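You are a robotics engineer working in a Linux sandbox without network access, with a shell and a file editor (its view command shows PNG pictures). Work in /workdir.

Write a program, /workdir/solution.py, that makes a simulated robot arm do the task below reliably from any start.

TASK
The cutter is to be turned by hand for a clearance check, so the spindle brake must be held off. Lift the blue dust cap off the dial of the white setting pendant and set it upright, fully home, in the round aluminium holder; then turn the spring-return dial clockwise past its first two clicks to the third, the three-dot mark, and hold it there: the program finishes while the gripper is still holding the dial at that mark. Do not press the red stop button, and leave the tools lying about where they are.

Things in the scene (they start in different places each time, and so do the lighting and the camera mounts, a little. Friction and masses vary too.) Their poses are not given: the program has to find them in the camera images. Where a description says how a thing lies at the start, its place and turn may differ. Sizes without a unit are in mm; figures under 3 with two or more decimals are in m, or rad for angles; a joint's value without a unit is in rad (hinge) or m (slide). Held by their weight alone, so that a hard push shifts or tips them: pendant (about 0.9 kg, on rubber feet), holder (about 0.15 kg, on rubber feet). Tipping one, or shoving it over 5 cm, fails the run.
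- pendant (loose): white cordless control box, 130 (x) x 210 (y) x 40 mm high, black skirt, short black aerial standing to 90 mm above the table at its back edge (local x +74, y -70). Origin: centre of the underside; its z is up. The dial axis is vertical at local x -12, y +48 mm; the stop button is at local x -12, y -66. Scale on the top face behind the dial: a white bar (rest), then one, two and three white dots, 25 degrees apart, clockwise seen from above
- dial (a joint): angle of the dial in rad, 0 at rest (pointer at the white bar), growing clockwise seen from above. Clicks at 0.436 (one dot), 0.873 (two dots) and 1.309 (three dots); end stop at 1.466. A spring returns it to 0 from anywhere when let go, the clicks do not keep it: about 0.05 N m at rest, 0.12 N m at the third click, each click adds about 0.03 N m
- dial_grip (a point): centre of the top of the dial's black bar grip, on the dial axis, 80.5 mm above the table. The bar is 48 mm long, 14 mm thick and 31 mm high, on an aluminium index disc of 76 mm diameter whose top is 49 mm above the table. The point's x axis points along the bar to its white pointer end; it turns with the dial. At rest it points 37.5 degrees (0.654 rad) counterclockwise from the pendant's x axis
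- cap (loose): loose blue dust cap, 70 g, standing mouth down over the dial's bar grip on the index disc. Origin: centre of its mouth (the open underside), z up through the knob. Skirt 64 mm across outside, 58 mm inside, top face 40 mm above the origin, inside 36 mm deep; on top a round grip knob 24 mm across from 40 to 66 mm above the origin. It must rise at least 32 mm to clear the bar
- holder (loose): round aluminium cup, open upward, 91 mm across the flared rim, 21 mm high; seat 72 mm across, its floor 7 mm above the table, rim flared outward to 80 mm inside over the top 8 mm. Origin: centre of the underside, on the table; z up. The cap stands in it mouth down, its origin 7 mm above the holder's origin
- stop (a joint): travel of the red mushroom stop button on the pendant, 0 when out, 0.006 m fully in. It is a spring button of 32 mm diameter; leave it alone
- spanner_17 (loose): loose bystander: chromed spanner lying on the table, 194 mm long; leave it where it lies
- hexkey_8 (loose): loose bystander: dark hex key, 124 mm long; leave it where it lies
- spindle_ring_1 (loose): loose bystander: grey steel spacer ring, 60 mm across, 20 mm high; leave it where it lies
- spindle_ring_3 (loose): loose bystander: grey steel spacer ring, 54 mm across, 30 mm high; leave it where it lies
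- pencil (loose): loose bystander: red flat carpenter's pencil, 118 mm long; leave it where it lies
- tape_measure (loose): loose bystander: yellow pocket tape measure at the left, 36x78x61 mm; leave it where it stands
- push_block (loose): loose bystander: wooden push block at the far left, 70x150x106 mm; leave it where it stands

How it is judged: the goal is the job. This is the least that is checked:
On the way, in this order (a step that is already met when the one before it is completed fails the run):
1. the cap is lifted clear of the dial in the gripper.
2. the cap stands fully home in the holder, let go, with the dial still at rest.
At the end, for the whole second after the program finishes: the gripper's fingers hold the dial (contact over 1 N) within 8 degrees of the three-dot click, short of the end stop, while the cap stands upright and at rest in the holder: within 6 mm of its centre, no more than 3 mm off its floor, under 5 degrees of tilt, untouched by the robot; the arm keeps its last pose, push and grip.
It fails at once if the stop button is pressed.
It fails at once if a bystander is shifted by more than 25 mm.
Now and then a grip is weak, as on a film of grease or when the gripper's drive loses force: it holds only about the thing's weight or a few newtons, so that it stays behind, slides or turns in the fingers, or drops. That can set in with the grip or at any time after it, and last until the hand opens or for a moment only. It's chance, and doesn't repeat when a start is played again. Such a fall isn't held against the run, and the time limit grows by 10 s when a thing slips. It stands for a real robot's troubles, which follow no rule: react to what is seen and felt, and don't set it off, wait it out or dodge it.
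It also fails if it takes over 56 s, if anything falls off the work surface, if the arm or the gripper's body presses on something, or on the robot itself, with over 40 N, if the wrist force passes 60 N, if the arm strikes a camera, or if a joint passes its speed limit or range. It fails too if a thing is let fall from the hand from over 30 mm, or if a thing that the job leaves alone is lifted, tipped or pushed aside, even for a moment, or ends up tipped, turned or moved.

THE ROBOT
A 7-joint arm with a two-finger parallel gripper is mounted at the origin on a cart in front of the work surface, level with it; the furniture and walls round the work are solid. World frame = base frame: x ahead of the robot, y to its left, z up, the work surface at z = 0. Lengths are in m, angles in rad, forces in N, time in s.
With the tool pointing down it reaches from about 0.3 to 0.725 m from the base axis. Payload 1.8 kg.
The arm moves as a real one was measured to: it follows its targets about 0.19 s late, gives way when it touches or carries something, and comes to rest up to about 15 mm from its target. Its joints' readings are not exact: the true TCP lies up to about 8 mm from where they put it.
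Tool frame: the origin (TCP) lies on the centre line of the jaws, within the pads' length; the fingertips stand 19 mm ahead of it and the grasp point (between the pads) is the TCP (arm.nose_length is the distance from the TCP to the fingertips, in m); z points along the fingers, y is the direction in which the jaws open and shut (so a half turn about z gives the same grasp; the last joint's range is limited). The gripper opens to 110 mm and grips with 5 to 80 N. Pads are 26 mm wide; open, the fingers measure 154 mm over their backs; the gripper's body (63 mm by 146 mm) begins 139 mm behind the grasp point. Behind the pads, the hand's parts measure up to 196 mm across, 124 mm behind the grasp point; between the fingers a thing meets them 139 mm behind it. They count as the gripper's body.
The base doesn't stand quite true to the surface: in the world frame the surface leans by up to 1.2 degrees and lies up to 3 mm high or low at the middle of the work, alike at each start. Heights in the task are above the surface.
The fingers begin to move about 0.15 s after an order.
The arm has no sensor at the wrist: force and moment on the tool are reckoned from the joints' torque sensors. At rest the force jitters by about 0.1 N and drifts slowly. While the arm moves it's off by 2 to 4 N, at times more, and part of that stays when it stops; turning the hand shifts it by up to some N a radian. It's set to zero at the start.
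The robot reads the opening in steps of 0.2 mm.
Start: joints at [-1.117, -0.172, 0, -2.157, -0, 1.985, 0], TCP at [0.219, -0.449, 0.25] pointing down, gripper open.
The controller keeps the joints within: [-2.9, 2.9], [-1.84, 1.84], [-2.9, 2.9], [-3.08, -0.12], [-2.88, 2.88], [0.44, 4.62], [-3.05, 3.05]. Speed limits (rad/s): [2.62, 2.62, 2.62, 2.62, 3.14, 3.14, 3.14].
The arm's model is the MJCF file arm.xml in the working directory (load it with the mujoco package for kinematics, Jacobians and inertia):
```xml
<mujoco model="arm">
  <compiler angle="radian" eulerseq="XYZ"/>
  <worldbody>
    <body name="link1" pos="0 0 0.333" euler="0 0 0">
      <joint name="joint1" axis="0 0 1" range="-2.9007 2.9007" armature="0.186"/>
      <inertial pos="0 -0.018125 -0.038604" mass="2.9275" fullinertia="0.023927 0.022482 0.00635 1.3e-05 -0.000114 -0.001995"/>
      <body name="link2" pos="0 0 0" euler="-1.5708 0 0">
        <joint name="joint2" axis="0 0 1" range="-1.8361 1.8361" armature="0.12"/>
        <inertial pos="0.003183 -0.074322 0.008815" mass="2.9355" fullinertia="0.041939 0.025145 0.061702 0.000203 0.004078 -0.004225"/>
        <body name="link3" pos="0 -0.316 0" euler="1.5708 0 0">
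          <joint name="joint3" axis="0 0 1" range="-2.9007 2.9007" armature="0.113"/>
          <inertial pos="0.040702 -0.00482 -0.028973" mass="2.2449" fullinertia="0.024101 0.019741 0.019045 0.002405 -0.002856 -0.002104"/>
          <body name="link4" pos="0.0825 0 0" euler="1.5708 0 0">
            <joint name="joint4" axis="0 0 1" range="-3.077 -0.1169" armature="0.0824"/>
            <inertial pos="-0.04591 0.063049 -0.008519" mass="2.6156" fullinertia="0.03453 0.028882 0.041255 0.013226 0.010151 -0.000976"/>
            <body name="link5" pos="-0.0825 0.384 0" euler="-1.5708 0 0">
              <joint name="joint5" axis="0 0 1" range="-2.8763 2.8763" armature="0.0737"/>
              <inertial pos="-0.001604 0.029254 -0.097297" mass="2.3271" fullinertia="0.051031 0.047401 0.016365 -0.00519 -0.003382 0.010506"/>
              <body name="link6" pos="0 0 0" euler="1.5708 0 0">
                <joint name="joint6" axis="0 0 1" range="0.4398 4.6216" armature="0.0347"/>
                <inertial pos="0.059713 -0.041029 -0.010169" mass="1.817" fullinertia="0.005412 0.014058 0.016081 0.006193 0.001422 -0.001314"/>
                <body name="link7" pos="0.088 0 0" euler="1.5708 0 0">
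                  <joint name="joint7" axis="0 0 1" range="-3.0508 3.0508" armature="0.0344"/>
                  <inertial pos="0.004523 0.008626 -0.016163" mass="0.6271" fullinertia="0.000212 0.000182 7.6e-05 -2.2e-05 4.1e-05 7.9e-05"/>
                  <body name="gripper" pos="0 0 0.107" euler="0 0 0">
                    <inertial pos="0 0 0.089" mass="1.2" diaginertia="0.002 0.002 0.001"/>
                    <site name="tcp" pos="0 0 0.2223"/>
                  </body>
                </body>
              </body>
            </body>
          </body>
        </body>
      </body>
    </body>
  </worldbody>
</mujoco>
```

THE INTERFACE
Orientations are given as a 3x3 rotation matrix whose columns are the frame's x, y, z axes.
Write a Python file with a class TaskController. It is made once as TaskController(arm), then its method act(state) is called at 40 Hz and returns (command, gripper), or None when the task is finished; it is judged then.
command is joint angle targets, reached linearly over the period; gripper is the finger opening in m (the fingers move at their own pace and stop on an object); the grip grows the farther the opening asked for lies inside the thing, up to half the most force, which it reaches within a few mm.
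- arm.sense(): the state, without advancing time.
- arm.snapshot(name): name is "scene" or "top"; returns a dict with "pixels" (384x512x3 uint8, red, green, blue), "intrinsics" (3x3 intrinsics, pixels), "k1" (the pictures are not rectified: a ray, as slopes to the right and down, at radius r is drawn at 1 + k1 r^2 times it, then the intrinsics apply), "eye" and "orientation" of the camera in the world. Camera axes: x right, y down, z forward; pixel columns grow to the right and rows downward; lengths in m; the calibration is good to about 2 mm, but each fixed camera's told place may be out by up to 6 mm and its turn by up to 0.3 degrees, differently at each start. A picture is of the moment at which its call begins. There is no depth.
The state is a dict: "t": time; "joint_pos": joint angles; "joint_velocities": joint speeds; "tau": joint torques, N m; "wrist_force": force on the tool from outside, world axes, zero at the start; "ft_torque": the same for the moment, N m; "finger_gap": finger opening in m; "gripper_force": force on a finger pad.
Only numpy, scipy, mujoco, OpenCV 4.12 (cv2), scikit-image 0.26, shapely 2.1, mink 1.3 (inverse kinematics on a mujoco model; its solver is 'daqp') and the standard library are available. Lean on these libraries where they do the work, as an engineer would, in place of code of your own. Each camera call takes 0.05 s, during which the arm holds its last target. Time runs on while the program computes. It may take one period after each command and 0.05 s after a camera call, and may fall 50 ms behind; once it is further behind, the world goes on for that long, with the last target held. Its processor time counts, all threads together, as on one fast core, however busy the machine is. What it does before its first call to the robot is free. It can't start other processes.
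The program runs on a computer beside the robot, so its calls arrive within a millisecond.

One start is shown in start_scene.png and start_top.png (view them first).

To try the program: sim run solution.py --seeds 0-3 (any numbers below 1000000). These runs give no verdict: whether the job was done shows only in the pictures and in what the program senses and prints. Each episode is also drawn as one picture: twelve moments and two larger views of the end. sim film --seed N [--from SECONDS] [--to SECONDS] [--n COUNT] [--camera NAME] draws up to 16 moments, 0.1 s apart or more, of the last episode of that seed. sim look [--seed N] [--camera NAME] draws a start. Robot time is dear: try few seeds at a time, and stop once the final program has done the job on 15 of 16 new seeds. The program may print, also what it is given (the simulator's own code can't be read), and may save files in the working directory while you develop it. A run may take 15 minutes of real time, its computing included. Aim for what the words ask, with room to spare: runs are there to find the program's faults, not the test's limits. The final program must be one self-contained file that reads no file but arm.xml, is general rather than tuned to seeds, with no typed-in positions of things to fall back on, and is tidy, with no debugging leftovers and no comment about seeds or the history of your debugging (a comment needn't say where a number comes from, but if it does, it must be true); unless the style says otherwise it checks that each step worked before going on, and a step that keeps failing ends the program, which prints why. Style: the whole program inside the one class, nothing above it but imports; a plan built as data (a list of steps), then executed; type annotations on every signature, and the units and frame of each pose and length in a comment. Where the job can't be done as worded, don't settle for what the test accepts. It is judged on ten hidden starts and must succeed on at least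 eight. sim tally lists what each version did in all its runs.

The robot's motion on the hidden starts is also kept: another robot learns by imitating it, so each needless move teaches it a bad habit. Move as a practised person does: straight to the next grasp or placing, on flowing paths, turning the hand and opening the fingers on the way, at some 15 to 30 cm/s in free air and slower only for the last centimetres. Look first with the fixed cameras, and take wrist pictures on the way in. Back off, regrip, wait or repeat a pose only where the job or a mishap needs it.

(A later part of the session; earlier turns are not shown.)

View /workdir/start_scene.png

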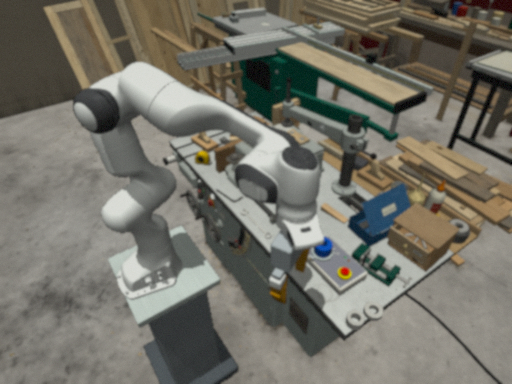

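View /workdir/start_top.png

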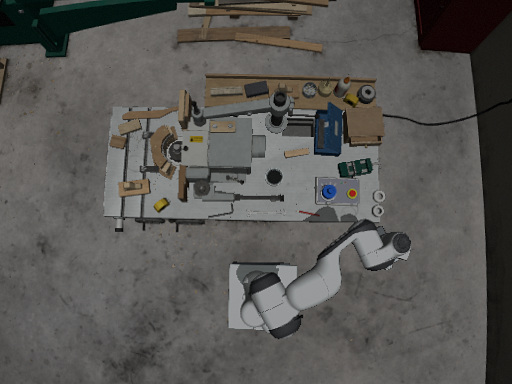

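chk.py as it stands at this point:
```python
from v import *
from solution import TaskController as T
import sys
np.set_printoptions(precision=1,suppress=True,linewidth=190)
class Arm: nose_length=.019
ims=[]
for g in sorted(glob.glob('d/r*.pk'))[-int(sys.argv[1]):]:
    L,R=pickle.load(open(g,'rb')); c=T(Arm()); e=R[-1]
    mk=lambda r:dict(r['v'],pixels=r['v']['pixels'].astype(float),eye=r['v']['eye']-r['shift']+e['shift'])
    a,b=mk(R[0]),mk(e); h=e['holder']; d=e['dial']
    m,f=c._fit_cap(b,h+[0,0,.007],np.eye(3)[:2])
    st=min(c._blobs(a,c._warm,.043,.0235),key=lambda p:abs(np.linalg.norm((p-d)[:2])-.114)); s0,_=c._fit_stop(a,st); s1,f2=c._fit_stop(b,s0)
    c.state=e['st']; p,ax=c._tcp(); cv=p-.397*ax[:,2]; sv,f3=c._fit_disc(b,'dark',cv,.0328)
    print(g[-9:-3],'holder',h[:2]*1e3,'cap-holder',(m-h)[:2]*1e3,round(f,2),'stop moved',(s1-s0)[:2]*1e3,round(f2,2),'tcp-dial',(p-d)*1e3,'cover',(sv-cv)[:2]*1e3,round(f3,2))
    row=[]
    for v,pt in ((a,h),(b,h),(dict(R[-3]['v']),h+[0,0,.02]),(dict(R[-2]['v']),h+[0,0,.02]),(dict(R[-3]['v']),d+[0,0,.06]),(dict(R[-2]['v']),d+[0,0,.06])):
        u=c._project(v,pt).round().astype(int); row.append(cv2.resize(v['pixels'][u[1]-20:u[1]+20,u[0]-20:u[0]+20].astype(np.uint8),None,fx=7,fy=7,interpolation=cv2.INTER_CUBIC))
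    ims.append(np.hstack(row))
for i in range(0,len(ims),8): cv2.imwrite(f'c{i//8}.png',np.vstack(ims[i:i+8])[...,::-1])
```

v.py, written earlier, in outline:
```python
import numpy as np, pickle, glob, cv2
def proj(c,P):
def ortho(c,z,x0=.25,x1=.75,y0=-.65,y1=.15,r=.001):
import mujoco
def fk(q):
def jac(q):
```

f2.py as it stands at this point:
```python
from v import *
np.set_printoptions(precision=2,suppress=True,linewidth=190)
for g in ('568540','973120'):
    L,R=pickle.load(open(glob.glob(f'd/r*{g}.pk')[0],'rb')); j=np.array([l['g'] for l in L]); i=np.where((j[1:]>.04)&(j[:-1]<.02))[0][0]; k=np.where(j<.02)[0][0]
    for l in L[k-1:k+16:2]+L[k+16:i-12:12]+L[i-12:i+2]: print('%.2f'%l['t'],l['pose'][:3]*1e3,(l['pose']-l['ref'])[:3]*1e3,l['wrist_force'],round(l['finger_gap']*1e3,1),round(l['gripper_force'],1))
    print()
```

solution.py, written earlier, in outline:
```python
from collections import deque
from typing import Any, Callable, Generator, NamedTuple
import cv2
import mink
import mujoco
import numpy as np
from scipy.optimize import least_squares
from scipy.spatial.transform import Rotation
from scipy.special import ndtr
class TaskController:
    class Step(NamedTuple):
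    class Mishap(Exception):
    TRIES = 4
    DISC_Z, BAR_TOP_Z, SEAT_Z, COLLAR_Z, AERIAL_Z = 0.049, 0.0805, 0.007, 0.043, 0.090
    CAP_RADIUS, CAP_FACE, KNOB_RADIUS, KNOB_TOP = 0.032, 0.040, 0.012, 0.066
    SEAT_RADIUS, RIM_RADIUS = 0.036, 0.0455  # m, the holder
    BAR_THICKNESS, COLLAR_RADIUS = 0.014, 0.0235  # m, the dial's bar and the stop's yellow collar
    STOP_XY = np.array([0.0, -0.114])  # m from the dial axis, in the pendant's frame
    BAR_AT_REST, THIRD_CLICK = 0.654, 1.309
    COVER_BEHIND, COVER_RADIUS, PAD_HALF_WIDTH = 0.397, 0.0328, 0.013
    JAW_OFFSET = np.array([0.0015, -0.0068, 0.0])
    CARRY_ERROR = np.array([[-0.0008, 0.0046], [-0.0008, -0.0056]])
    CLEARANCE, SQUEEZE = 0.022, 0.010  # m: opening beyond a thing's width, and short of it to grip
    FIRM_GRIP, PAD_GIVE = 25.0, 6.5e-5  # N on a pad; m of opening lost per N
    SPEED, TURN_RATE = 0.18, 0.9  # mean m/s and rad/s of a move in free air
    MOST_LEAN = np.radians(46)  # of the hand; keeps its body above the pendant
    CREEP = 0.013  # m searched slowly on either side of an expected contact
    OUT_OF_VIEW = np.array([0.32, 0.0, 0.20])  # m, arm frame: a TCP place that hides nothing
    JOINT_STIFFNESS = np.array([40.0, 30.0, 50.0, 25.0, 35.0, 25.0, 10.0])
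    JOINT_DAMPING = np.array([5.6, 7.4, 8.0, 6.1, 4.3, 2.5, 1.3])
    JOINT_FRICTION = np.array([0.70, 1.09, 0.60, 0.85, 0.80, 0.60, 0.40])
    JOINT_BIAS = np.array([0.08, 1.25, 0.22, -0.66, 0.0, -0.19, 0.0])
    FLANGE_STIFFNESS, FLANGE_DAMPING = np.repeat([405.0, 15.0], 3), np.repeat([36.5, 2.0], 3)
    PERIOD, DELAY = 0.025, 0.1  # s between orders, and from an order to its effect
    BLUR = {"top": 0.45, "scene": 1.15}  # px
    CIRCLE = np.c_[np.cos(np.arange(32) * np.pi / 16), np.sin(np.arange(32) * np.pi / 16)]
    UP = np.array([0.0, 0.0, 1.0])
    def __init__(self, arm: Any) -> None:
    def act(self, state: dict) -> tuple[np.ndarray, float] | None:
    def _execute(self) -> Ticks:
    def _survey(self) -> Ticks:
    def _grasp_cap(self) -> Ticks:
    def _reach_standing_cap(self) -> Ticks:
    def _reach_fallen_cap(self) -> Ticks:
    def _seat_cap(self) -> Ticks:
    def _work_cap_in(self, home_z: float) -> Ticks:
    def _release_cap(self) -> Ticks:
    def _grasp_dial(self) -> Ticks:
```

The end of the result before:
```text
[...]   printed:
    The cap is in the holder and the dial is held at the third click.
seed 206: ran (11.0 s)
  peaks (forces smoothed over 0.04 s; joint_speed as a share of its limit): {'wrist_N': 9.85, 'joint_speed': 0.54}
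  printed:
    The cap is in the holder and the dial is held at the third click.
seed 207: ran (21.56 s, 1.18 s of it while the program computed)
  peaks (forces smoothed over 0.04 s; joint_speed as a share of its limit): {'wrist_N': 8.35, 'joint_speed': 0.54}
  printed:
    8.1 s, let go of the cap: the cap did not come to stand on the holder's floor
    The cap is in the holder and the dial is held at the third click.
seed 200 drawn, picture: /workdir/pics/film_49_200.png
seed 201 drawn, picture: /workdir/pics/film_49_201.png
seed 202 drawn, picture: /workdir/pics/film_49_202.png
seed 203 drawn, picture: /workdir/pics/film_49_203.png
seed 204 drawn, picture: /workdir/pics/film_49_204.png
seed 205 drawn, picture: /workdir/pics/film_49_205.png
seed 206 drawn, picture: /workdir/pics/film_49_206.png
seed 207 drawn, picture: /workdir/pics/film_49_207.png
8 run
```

```bash
cd /workdir; sim film --seed 207 --from 5.2 --to 8.2 --n 16 --camera scene
```

View /workdir/pics/film_49_207.png

```text
picture: /workdir/pics/part_3_207.png
```

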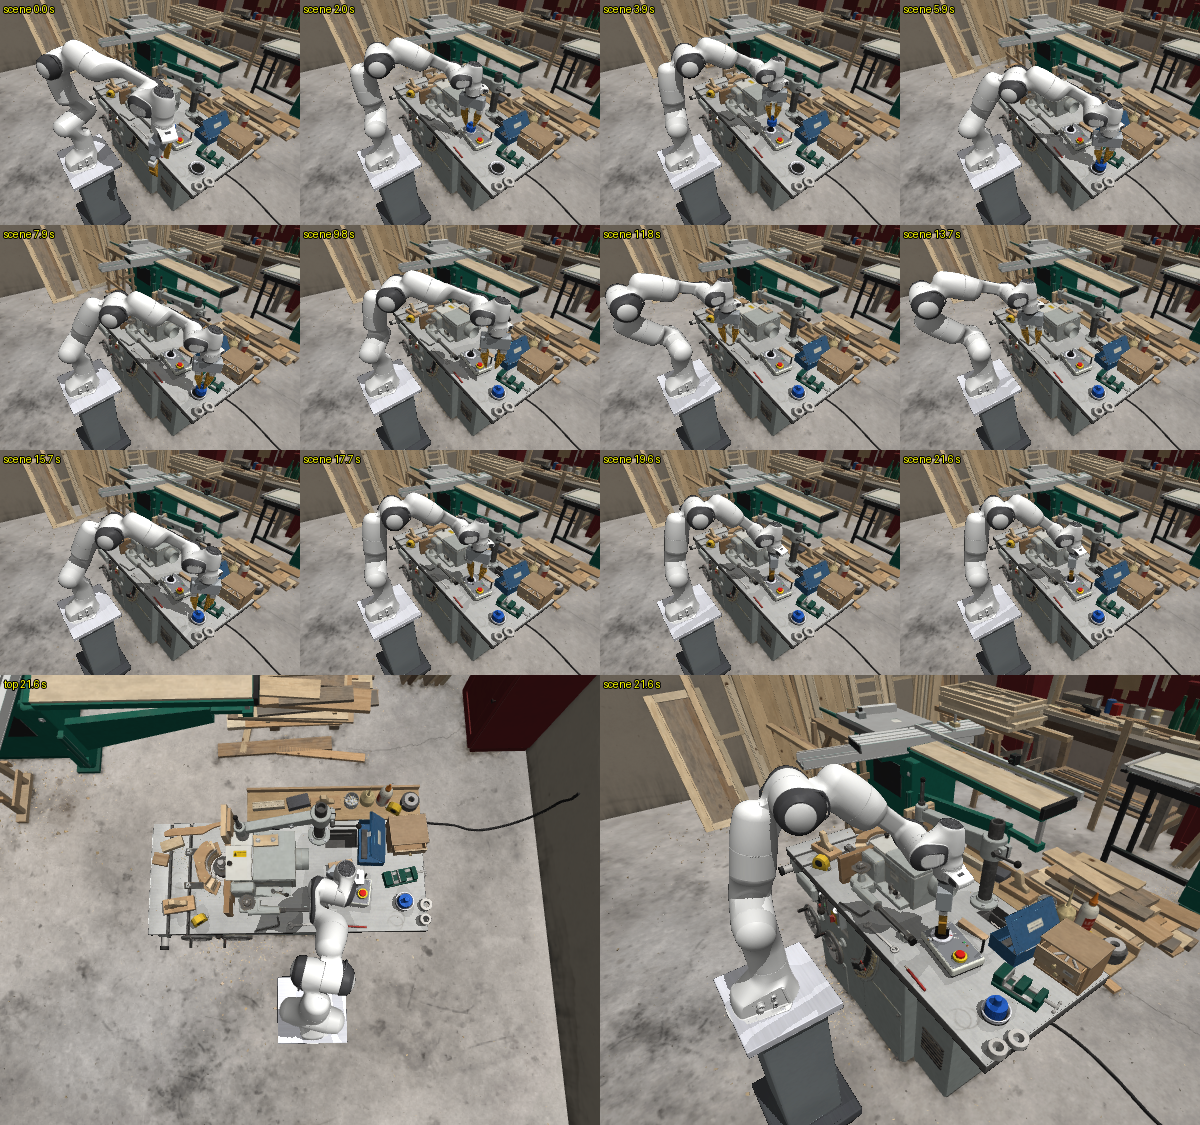

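```bash
cd /workdir; export OMP_NUM_THREADS=1; python mk.py; sim run dev.py --seeds 207 | grep -v "dark\|fit warm\|drawn"; python chk.py 1
```

```text
seed 207: ran (21.47 s, 1.05 s of it while the program computed)
  peaks (forces smoothed over 0.04 s; joint_speed as a share of its limit): {'wrist_N': 8.35, 'joint_speed': 0.54}
  printed:
    id 1799223162877051888
    2.92 shift [-0.  -0.  -0.5]
    2.92 home [ 48.9 317.7  42. ] [0. 0. 1.] dial [ 0.553 -0.141 -0.   ] holder [ 0.504 -0.459 -0.   ]
    3.05 fit blue [-7.1  1. ] 0.12
    3.25 fit blue [ 1.7 -0.5] 0.14
    3.25 shift [ 1.7 -1.6  0. ]
    8.05 home [ 5.5 -5.2  8.9] [0. 0. 1.] dial [ 0.555 -0.143 -0.   ] holder [ 0.506 -0.46  -0.   ]
    8.1 s, let go of the cap: the cap did not come to stand on the holder's floor
    11.88 fit blue [ 0.8 -1.1] 0.16
    located [ 504. -459.    2.] tilt 0 [0. 0. 1.]
    15.95 home [-2.   1.3 -3.8] [0. 0. 1.] dial [ 0.555 -0.143 -0.   ] holder [ 0.506 -0.46  -0.   ]
    20.10 twist 0.1 [-0. -0.  0.] dial deg 74.9 0.011988 39.99013390739435
    The cap is in the holder and the dial is held at the third click.
1 run
051888 holder [ 505.6 -460.2] cap-holder [-2.4  2. ] 0.16 stop moved [ 0.1 -1.1] 0.15 tcp-dial [-0.   0.1 75.2] cover [ 1.5 -6.5] 0.59
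```

```bash
cd /workdir; cat > f2.py <<'E'
from v import *
np.set_printoptions(precision=1,suppress=True,linewidth=190)
L,R=pickle.load(open(glob.glob(f'd/r*051888.pk')[0],'rb'))
for l in L:
    if 5.25<l['t']<8.1 and (l['t']<6.2 or round(l['t']*40)%3==0): print('%.2f'%l['t'],l['pose'][:3]*1e3,(l['pose']-l['ref'])[:3]*1e3,l['wrist_force'],round(l['finger_gap']*1e3,1),np.round(l['joint_velocities'][[0,1,3,5]]*100))
im=[cv2.resize(d['v']['pixels'][240:310,305:375] if d['name']=='scene' else d['v']['pixels'][155:225,315:385],None,fx=7,fy=7,interpolation=cv2.INTER_CUBIC) for d in R]
im+=[im[0]*0]*(-len(im)%4); cv2.imwrite('b.png',np.vstack([np.hstack(im[i:i+4]) for i in range(0,len(im),4)])[...,::-1])
E
python f2.py
```

View /workdir/b.png

```text
5.28 [ 508.2 -459.3  120.3] [ 0.1 -0.2 -1.6] [-1.3  0.3 -1.9] 20.9 [ -4.  30. -12.  41.]
5.30 [ 508.1 -460.1  114.8] [ 0.1 -0.1 -1.6] [-2.1  0.4 -1.2] 20.9 [ -3.  28. -14.  42.]
5.33 [ 508.  -460.6  109.4] [ 0.  -0.1 -1.5] [-1.9  0.9 -1.9] 20.9 [ -2.  27. -15.  41.]
5.35 [ 507.9 -460.9  104.2] [ 0.  -0.1 -1.5] [-1.5  1.4 -1.5] 20.9 [ -1.  25. -15.  39.]
5.38 [ 507.9 -461.1   99.2] [ 0.  -0.  -1.4] [-1.8  1.8 -2.7] 20.9 [ -1.  23. -15.  37.]
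5.40 [ 507.8 -461.1   94.5] [ 0.   0.1 -1.3] [-2.7  1.1 -2.3] 20.9 [  0.  21. -14.  35.]
5.42 [ 507.8 -461.1   90.3] [-0.   0.1 -1.3] [-2.1  1.5 -2.7] 20.9 [  0.  19. -12.  31.]
5.45 [ 507.8 -461.1   86.5] [-0.   0.1 -1.2] [-2.2  1.9 -3.6] 20.9 [ -0.  18. -11.  28.]
5.47 [ 507.8 -461.1   83.2] [-0.1  0.2 -1.2] [-3.1  0.4 -3.4] 20.9 [-0. 15. -9. 24.]
5.50 [ 507.7 -461.    80.3] [-0.1  0.2 -1.1] [-2.9 -0.2 -3.3] 20.9 [ 0. 13. -7. 20.]
5.53 [ 507.7 -461.    77.9] [-0.1  0.2 -1.1] [-3.   1.  -0.9] 20.9 [ 0. 11. -6. 16.]
5.55 [ 508.  -461.3   76.5] [ 0.1 -0.1 -0.5] [-4.2  1.3  7.2] 20.9 [-0.  5. -1. 17.]
5.58 [ 508.7 -461.9   76.4] [ 0.8 -0.7  1. ] [-2.5  1.4  5.4] 20.9 [ 0. -1. -0.  9.]
5.60 [ 509.1 -462.3   76.6] [ 1.2 -1.   2.5] [-2.5  1.9  2.8] 20.9 [ 0. -1. -0.  3.]
5.62 [ 509.2 -462.4   76.7] [ 1.4 -1.1  3.7] [-3.8  2.7  6. ] 20.9 [-0.  0.  0.  0.]
5.65 [ 509.2 -462.4   76.7] [0. 0. 0.] [-3.2  1.8  5.3] 20.9 [-0. -0. -1.  1.]
5.67 [ 509.1 -462.4   76.6] [-0.  -0.  -0.1] [-3.3  2.2  6.4] 20.9 [ 0.  0. -1.  2.]
5.70 [ 509.2 -462.4   76.4] [ 0.  -0.1 -0.3] [-3.2  2.5  6.4] 20.9 [ 0.  0. -2.  5.]
5.72 [ 509.4 -462.6   76.3] [ 0.2 -0.2 -0.4] [-3.5  3.   7. ] 20.9 [-0.  0. -1.  3.]
5.75 [ 509.5 -462.7   76.6] [ 0.3 -0.3 -0. ] [-2.7  2.5  3.4] 20.9 [ 0.  1.  6. -7.]
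5.78 [ 509.4 -462.6   77. ] [ 0.2 -0.2  0.3] [-3.2  2.7  2.2] 20.9 [  0.   1.   8. -13.]
5.80 [ 509.3 -462.5   77.4] [ 0.1 -0.2  1. ] [-2.1  1.7 -0.3] 20.9 [  0.   3.   9. -10.]
5.83 [ 509.7 -462.7   77.5] [ 0.3 -0.4  1.7] [-3.   1.7 -0.7] 20.9 [0. 5. 6. 2.]
5.85 [ 510.1 -463.    77.4] [ 0.5 -0.6  2.2] [-3.1  2.2  2.1] 20.9 [ 1.  5.  7. -1.]
5.88 [ 510.5 -463.2   77.3] [ 0.7 -0.8  2.8] [-3.3  2.2  3. ] 20.9 [ 1.  4.  7. -0.]
5.90 [ 511.1 -463.5   77.5] [ 0.9 -1.1  3.5] [-2.3  1.4  1. ] 20.9 [1. 3. 7. 0.]
5.92 [ 511.7 -463.6   77.6] [ 1.  -1.2  3.9] [-1.3  0.7 -0.5] 20.9 [ 2.  4.  7. -4.]
5.95 [ 512.  -463.5   77.6] [ 0.8 -1.1  3.9] [-1.8  1.5  0.2] 20.9 [ 2.  5.  7. -6.]
5.97 [ 512.3 -463.3   77.4] [ 0.6 -1.   3.7] [-2.2  1.6  2.5] 20.9 [ 2.  5.  8. -5.]
6.00 [ 512.6 -463.2   77.4] [ 0.4 -0.9  3.7] [-2.4  2.1  2.8] 20.9 [ 2.  4.  9. -7.]
6.03 [ 513.  -463.2   77.5] [ 0.3 -0.9  3.8] [-2.1  2.   1.4] 20.9 [ 1.  4.  8. -5.]
6.05 [ 513.3 -463.3   77.6] [ 0.2 -0.9  3.9] [-2.1  2.4  0.9] 20.9 [ 1.  4.  7. -3.]
6.08 [ 513.7 -463.3   77.6] [ 0.2 -1.   3.9] [-2.1  1.9  1.3] 20.9 [ 1.  3.  4. -0.]
6.10 [ 513.9 -463.3   77.5] [ 0.1 -1.   3.9] [-2.1  1.4  2.2] 20.9 [1. 0. 0. 0.]
6.12 [ 513.9 -463.2   77.5] [ 0.1 -1.   3.8] [-2.6  1.6  1.7] 20.9 [ 0. -0. -1.  1.]
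6.15 [ 513.9 -463.1   77.5] [ 0.2 -1.2  3.8] [-2.1  1.2  1.7] 20.9 [-0. -2. -4.  4.]
6.17 [ 513.9 -463.1   77.5] [ 0.4 -1.4  3.8] [-2.2  1.   1.2] 20.9 [-0. -4. -7.  6.]
6.22 [ 513.6 -462.8   77.4] [ 0.9 -2.   3.8] [-2.1  1.1  1.3] 20.9 [  0.  -6. -11.   9.]
6.30 [ 513.  -462.    77.4] [ 1.8 -2.7  3.7] [-1.9  0.7  0.9] 20.9 [  0.  -7. -12.   6.]
6.38 [ 511.9 -460.9   77.3] [ 2.  -2.9  3.6] [-2.   1.7  1.5] 20.9 [ 0. -5. -9.  3.]
6.45 [ 511.  -460.5   77.2] [ 2.1 -2.7  3.5] [-1.8  1.8  1.5] 20.9 [-1. -2. -3.  1.]
6.53 [ 510.3 -460.9   77.1] [ 2.6 -2.1  3.4] [-1.7  2.2  2.1] 20.9 [-2. -0. -0. -0.]
6.60 [ 509.4 -461.8   77.1] [ 3.3 -1.5  3.4] [-1.1  3.2  2.6] 20.9 [-3. -0. -0. -0.]
6.67 [ 508.5 -462.8   77.1] [ 3.6 -1.1  3.4] [-1.   2.7  2.5] 20.9 [-2. -0. -0. -0.]
6.75 [ 508.  -463.6   77.2] [ 3.3 -1.   3.5] [-2.   2.8  1.2] 20.9 [-1.  2.  5. -5.]
6.83 [ 508.  -464.4   77.3] [ 2.3 -0.5  3.6] [-2.2  3.3  1.9] 20.9 [-1.  6. 12. -8.]
6.90 [ 508.9 -465.5   77.5] [ 1.7 -0.1  3.8] [-2.   2.8  1.2] 20.9 [-0.  7. 13. -6.]
6.97 [ 509.9 -466.5   77.5] [1.4 0.1 3.8] [-2.3  1.5  1. ] 20.9 [ 0.  5.  8. -4.]
7.05 [ 510.2 -466.8   77.5] [1.1 0.1 3.8] [-1.9  1.6  0.7] 20.9 [ 0. -0. -0.  1.]
7.12 [ 510.3 -466.6   77.4] [ 1.1 -0.8  3.7] [-2.6  0.6  1.7] 20.9 [ 1. -2. -4.  3.]
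7.20 [ 510.4 -466.2   77.4] [ 1.2 -1.9  3.7] [-2.7  0.4  1.7] 20.9 [ 1. -3. -6.  5.]
7.28 [ 510.5 -465.7   77.3] [ 1.3 -2.6  3.7] [-2.7  0.4  1.5] 20.9 [ 1. -2. -4.  2.]
7.35 [ 510.6 -465.1   77.3] [ 1.4 -2.7  3.6] [-2.7  0.7  2.3] 20.9 [ 1.  0. -0.  0.]
7.42 [ 510.7 -465.1   77.3] [0. 0. 0.] [-2.7  0.4  2.3] 20.9 [-0.  0.  0. -0.]
7.50 [ 510.7 -465.1   77.5] [ 0.1 -0.1  0.2] [-2.7  0.5  0.5] 20.9 [-0.  1.  4. -5.]
7.58 [ 510.4 -464.8   77.7] [-0.3  0.2  0.5] [-3.1  1.1 -1.1] 20.9 [ 0.  3.  6. -8.]
7.65 [ 510.6 -465.    77.4] [-0.   0.   0.9] [-3.7  1.2  2.2] 20.9 [-0. -0. -0.  1.]
7.72 [ 510.8 -465.2   77.4] [ 0.1 -0.1  2.3] [-3.1  1.3  2.9] 20.9 [-0.  0.  0.  1.]
7.80 [ 510.9 -465.3   77.2] [0. 0. 0.] [-3.6  1.6  4.8] 20.9 [-0.  0. -0.  2.]
7.88 [ 511.3 -465.6   76.9] [ 0.4 -0.3 -0.2] [-3.4  1.9  7.2] 20.9 [0. 1. 0. 3.]
7.95 [ 511.1 -465.4   78. ] [ 0.2 -0.2  0.9] [-1.   0.1 -1.8] 20.9 [ -0.   0.   5. -10.]
8.03 [ 510.9 -465.3   78.2] [ 0.  -0.   1.1] [-1.9  0.8 -1.7] 36.4 [ 0.  1. -1.  0.]
```

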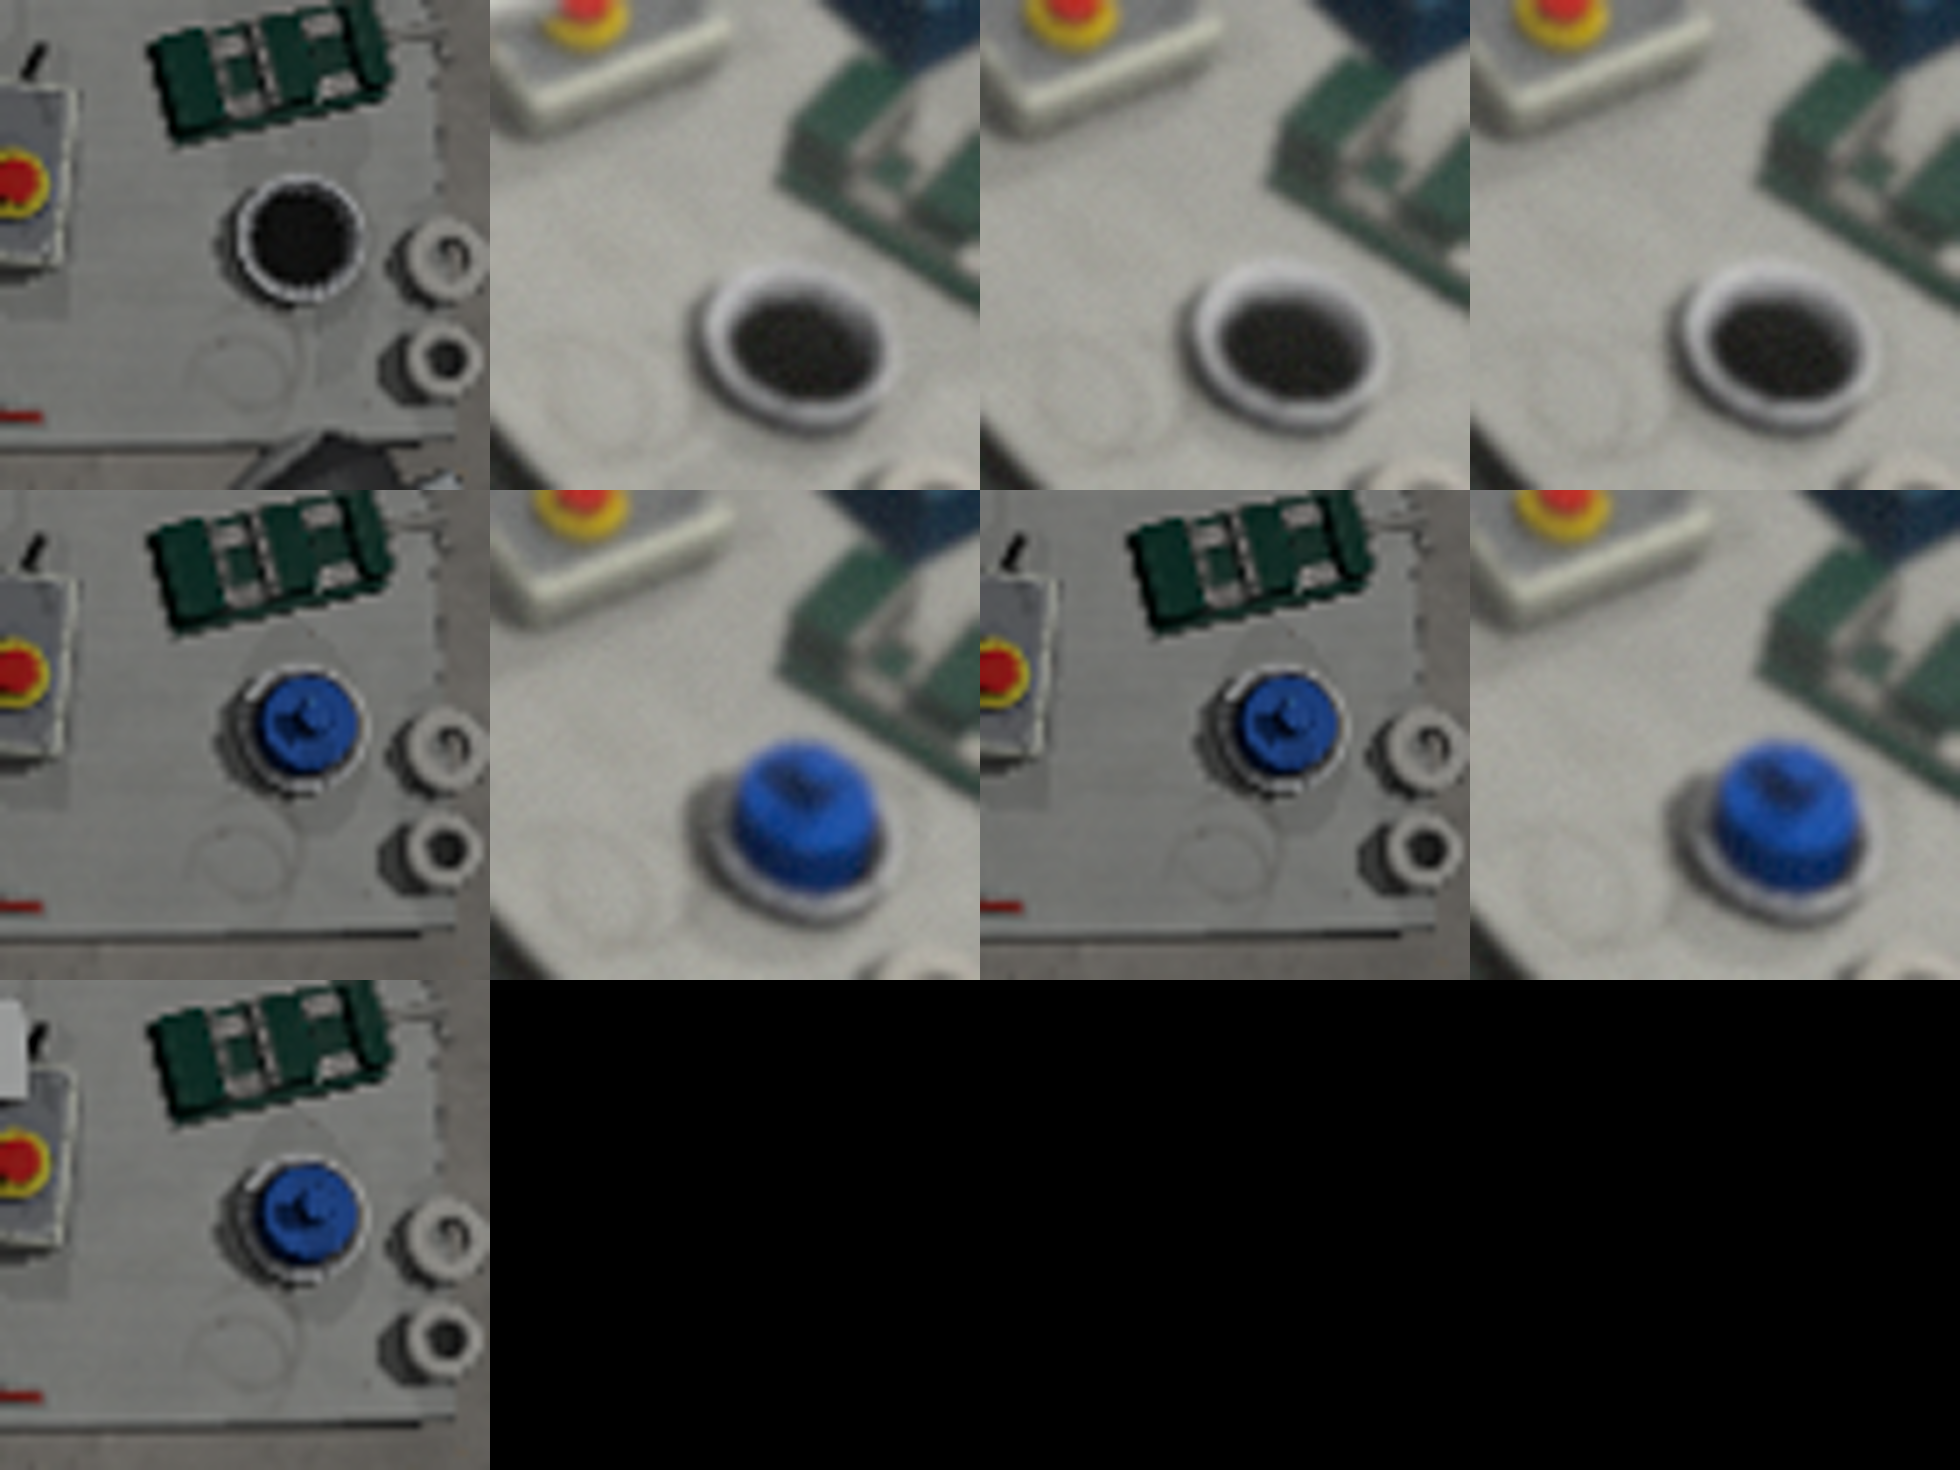

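```bash
cd /workdir; export OMP_NUM_THREADS=1; python mk.py; cat >> dev.py <<'E'
    def _seat_cap(s):
        def see(tag):
            p,ax=s._tcp(); m=p+ax@s.cap_in_hand; v=s._look('scene'); s.pics[-1]['cap']=m
            seen,f=s._fit_skirt(v,m); d=seen-m; print(tag,'lateral %.1f z %.1f'%(1e3*(d[1]*np.cos(s.view_yaw)-d[0]*np.sin(s.view_yaw)),1e3*d[2]),round(f,2),np.round(s.cap_in_hand*1e3,1))
        s._add_move(np.r_[0,0,.06,0,0],.6); yield from s._wait(.8); see('lifted')
        g=np.r_[s.holder+[0,0,.007+.025],s.view_yaw,0]; g[:3]-=s._axes(g)@s.cap_in_hand
        s._fly(g,s._goal()[2]); yield from s._wait(s._time_left()); see('above')
        s._add_move(np.r_[0,0,0,-1.57,0],1.5); yield from s._wait(1.7); see('turned')
        s._add_move(np.r_[0,0,0,1.57,0],1.5); yield from s._wait(1.7); see('back')
        s._add_move(np.r_[0,0,-.04,0,0],1.5); yield from s._descend_to_contact(g[2]-.025,True); yield from s._wait(.2); see('down %.1f'%(1e3*(s._tcp()[0][2]-g[2]+.025)))
        s.jaws=.046; yield from s._wait(.6); see('open'); s.plan.clear()
E
sim run dev.py --seeds 207,19 | grep -v "fit\|drawn"; cat > f3.py <<'E'
from v import *
from solution import TaskController as T
class Arm: nose_length=.019
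c=T(Arm()); rows=[]
for g in sorted(glob.glob('d/r*.pk'))[-2:]:
    L,R=pickle.load(open(g,'rb')); im=[]
    for r in R[3:10]:
        m=r['cap']; u=c._project(r['v'],m+[0,0,.035]).astype(int)-20; q=cv2.resize(r['v']['pixels'][u[1]:u[1]+40,u[0]:u[0]+40],None,fx=11,fy=11,interpolation=cv2.INTER_CUBIC)
        for w in (c._project(r['v'],np.vstack(c._cap_shape(m,c.UP)))-u+.5)*11: cv2.circle(q,tuple(w.astype(int)),1,(255,255,0),-1)
        im.append(q)
    rows+=[np.hstack(im[:4]),np.hstack(im[4:]+[im[0]*0])]
cv2.imwrite('c.png',np.vstack(rows)[...,::-1])
E
python f3.py
```

View /workdir/c.png

```text
seed 207: ran (13.0 s)
  peaks (forces smoothed over 0.04 s; joint_speed as a share of its limit): {'wrist_N': 8.28, 'joint_speed': 0.63}
  printed:
    id 1799223243777460126
    2.92 shift [-0.  -0.  -0.5]
    2.92 home [ 48.9 317.7  42. ] [0. 0. 1.] dial [ 0.553 -0.141 -0.   ] holder [ 0.504 -0.459 -0.   ]
    3.25 shift [ 1.7 -1.6  0. ]
    lifted lateral 0.0 z -3.0 0.16 [ 0.1 -0.  61.7]
    above lateral 0.3 z -2.7 0.14 [ 0.1 -0.  61.7]
    turned lateral -0.6 z -3.0 0.18 [ 0.1 -0.  61.7]
    back lateral 0.2 z -2.4 0.13 [ 0.1 -0.  61.7]
    down 1.6 lateral -0.1 z 0.5 0.13 [ 0.1 -0.  61.7]
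    open lateral 3.8 z -3.5 0.16 [ 0.1 -0.  61.7]
    The cap is in the holder and the dial is held at the third click.
seed 19: ran (12.45 s)
  peaks (forces smoothed over 0.04 s; joint_speed as a share of its limit): {'wrist_N': 9.18, 'joint_speed': 0.63}
  printed:
    id 1799223243880147700
    2.77 shift [-0.  -0.  -0.7]
    2.77 home [ 98.1 228.   42. ] [0. 0. 1.] dial [ 0.534 -0.168 -0.001] holder [ 0.436 -0.396 -0.001]
    3.10 shift [ 1.2 -1.1  0. ]
    lifted lateral -1.1 z -5.5 0.14 [-0. -0. 62.]
    above lateral -2.2 z -5.0 0.12 [-0. -0. 62.]
    turned lateral -2.1 z -4.7 0.14 [-0. -0. 62.]
    back lateral -2.2 z -4.7 0.12 [-0. -0. 62.]
    down 2.9 lateral -2.1 z 0.2 0.11 [-0. -0. 62.]
    open lateral 2.1 z -3.6 0.12 [-0. -0. 62.]
    The cap is in the holder and the dial is held at the third click.
2 run
```

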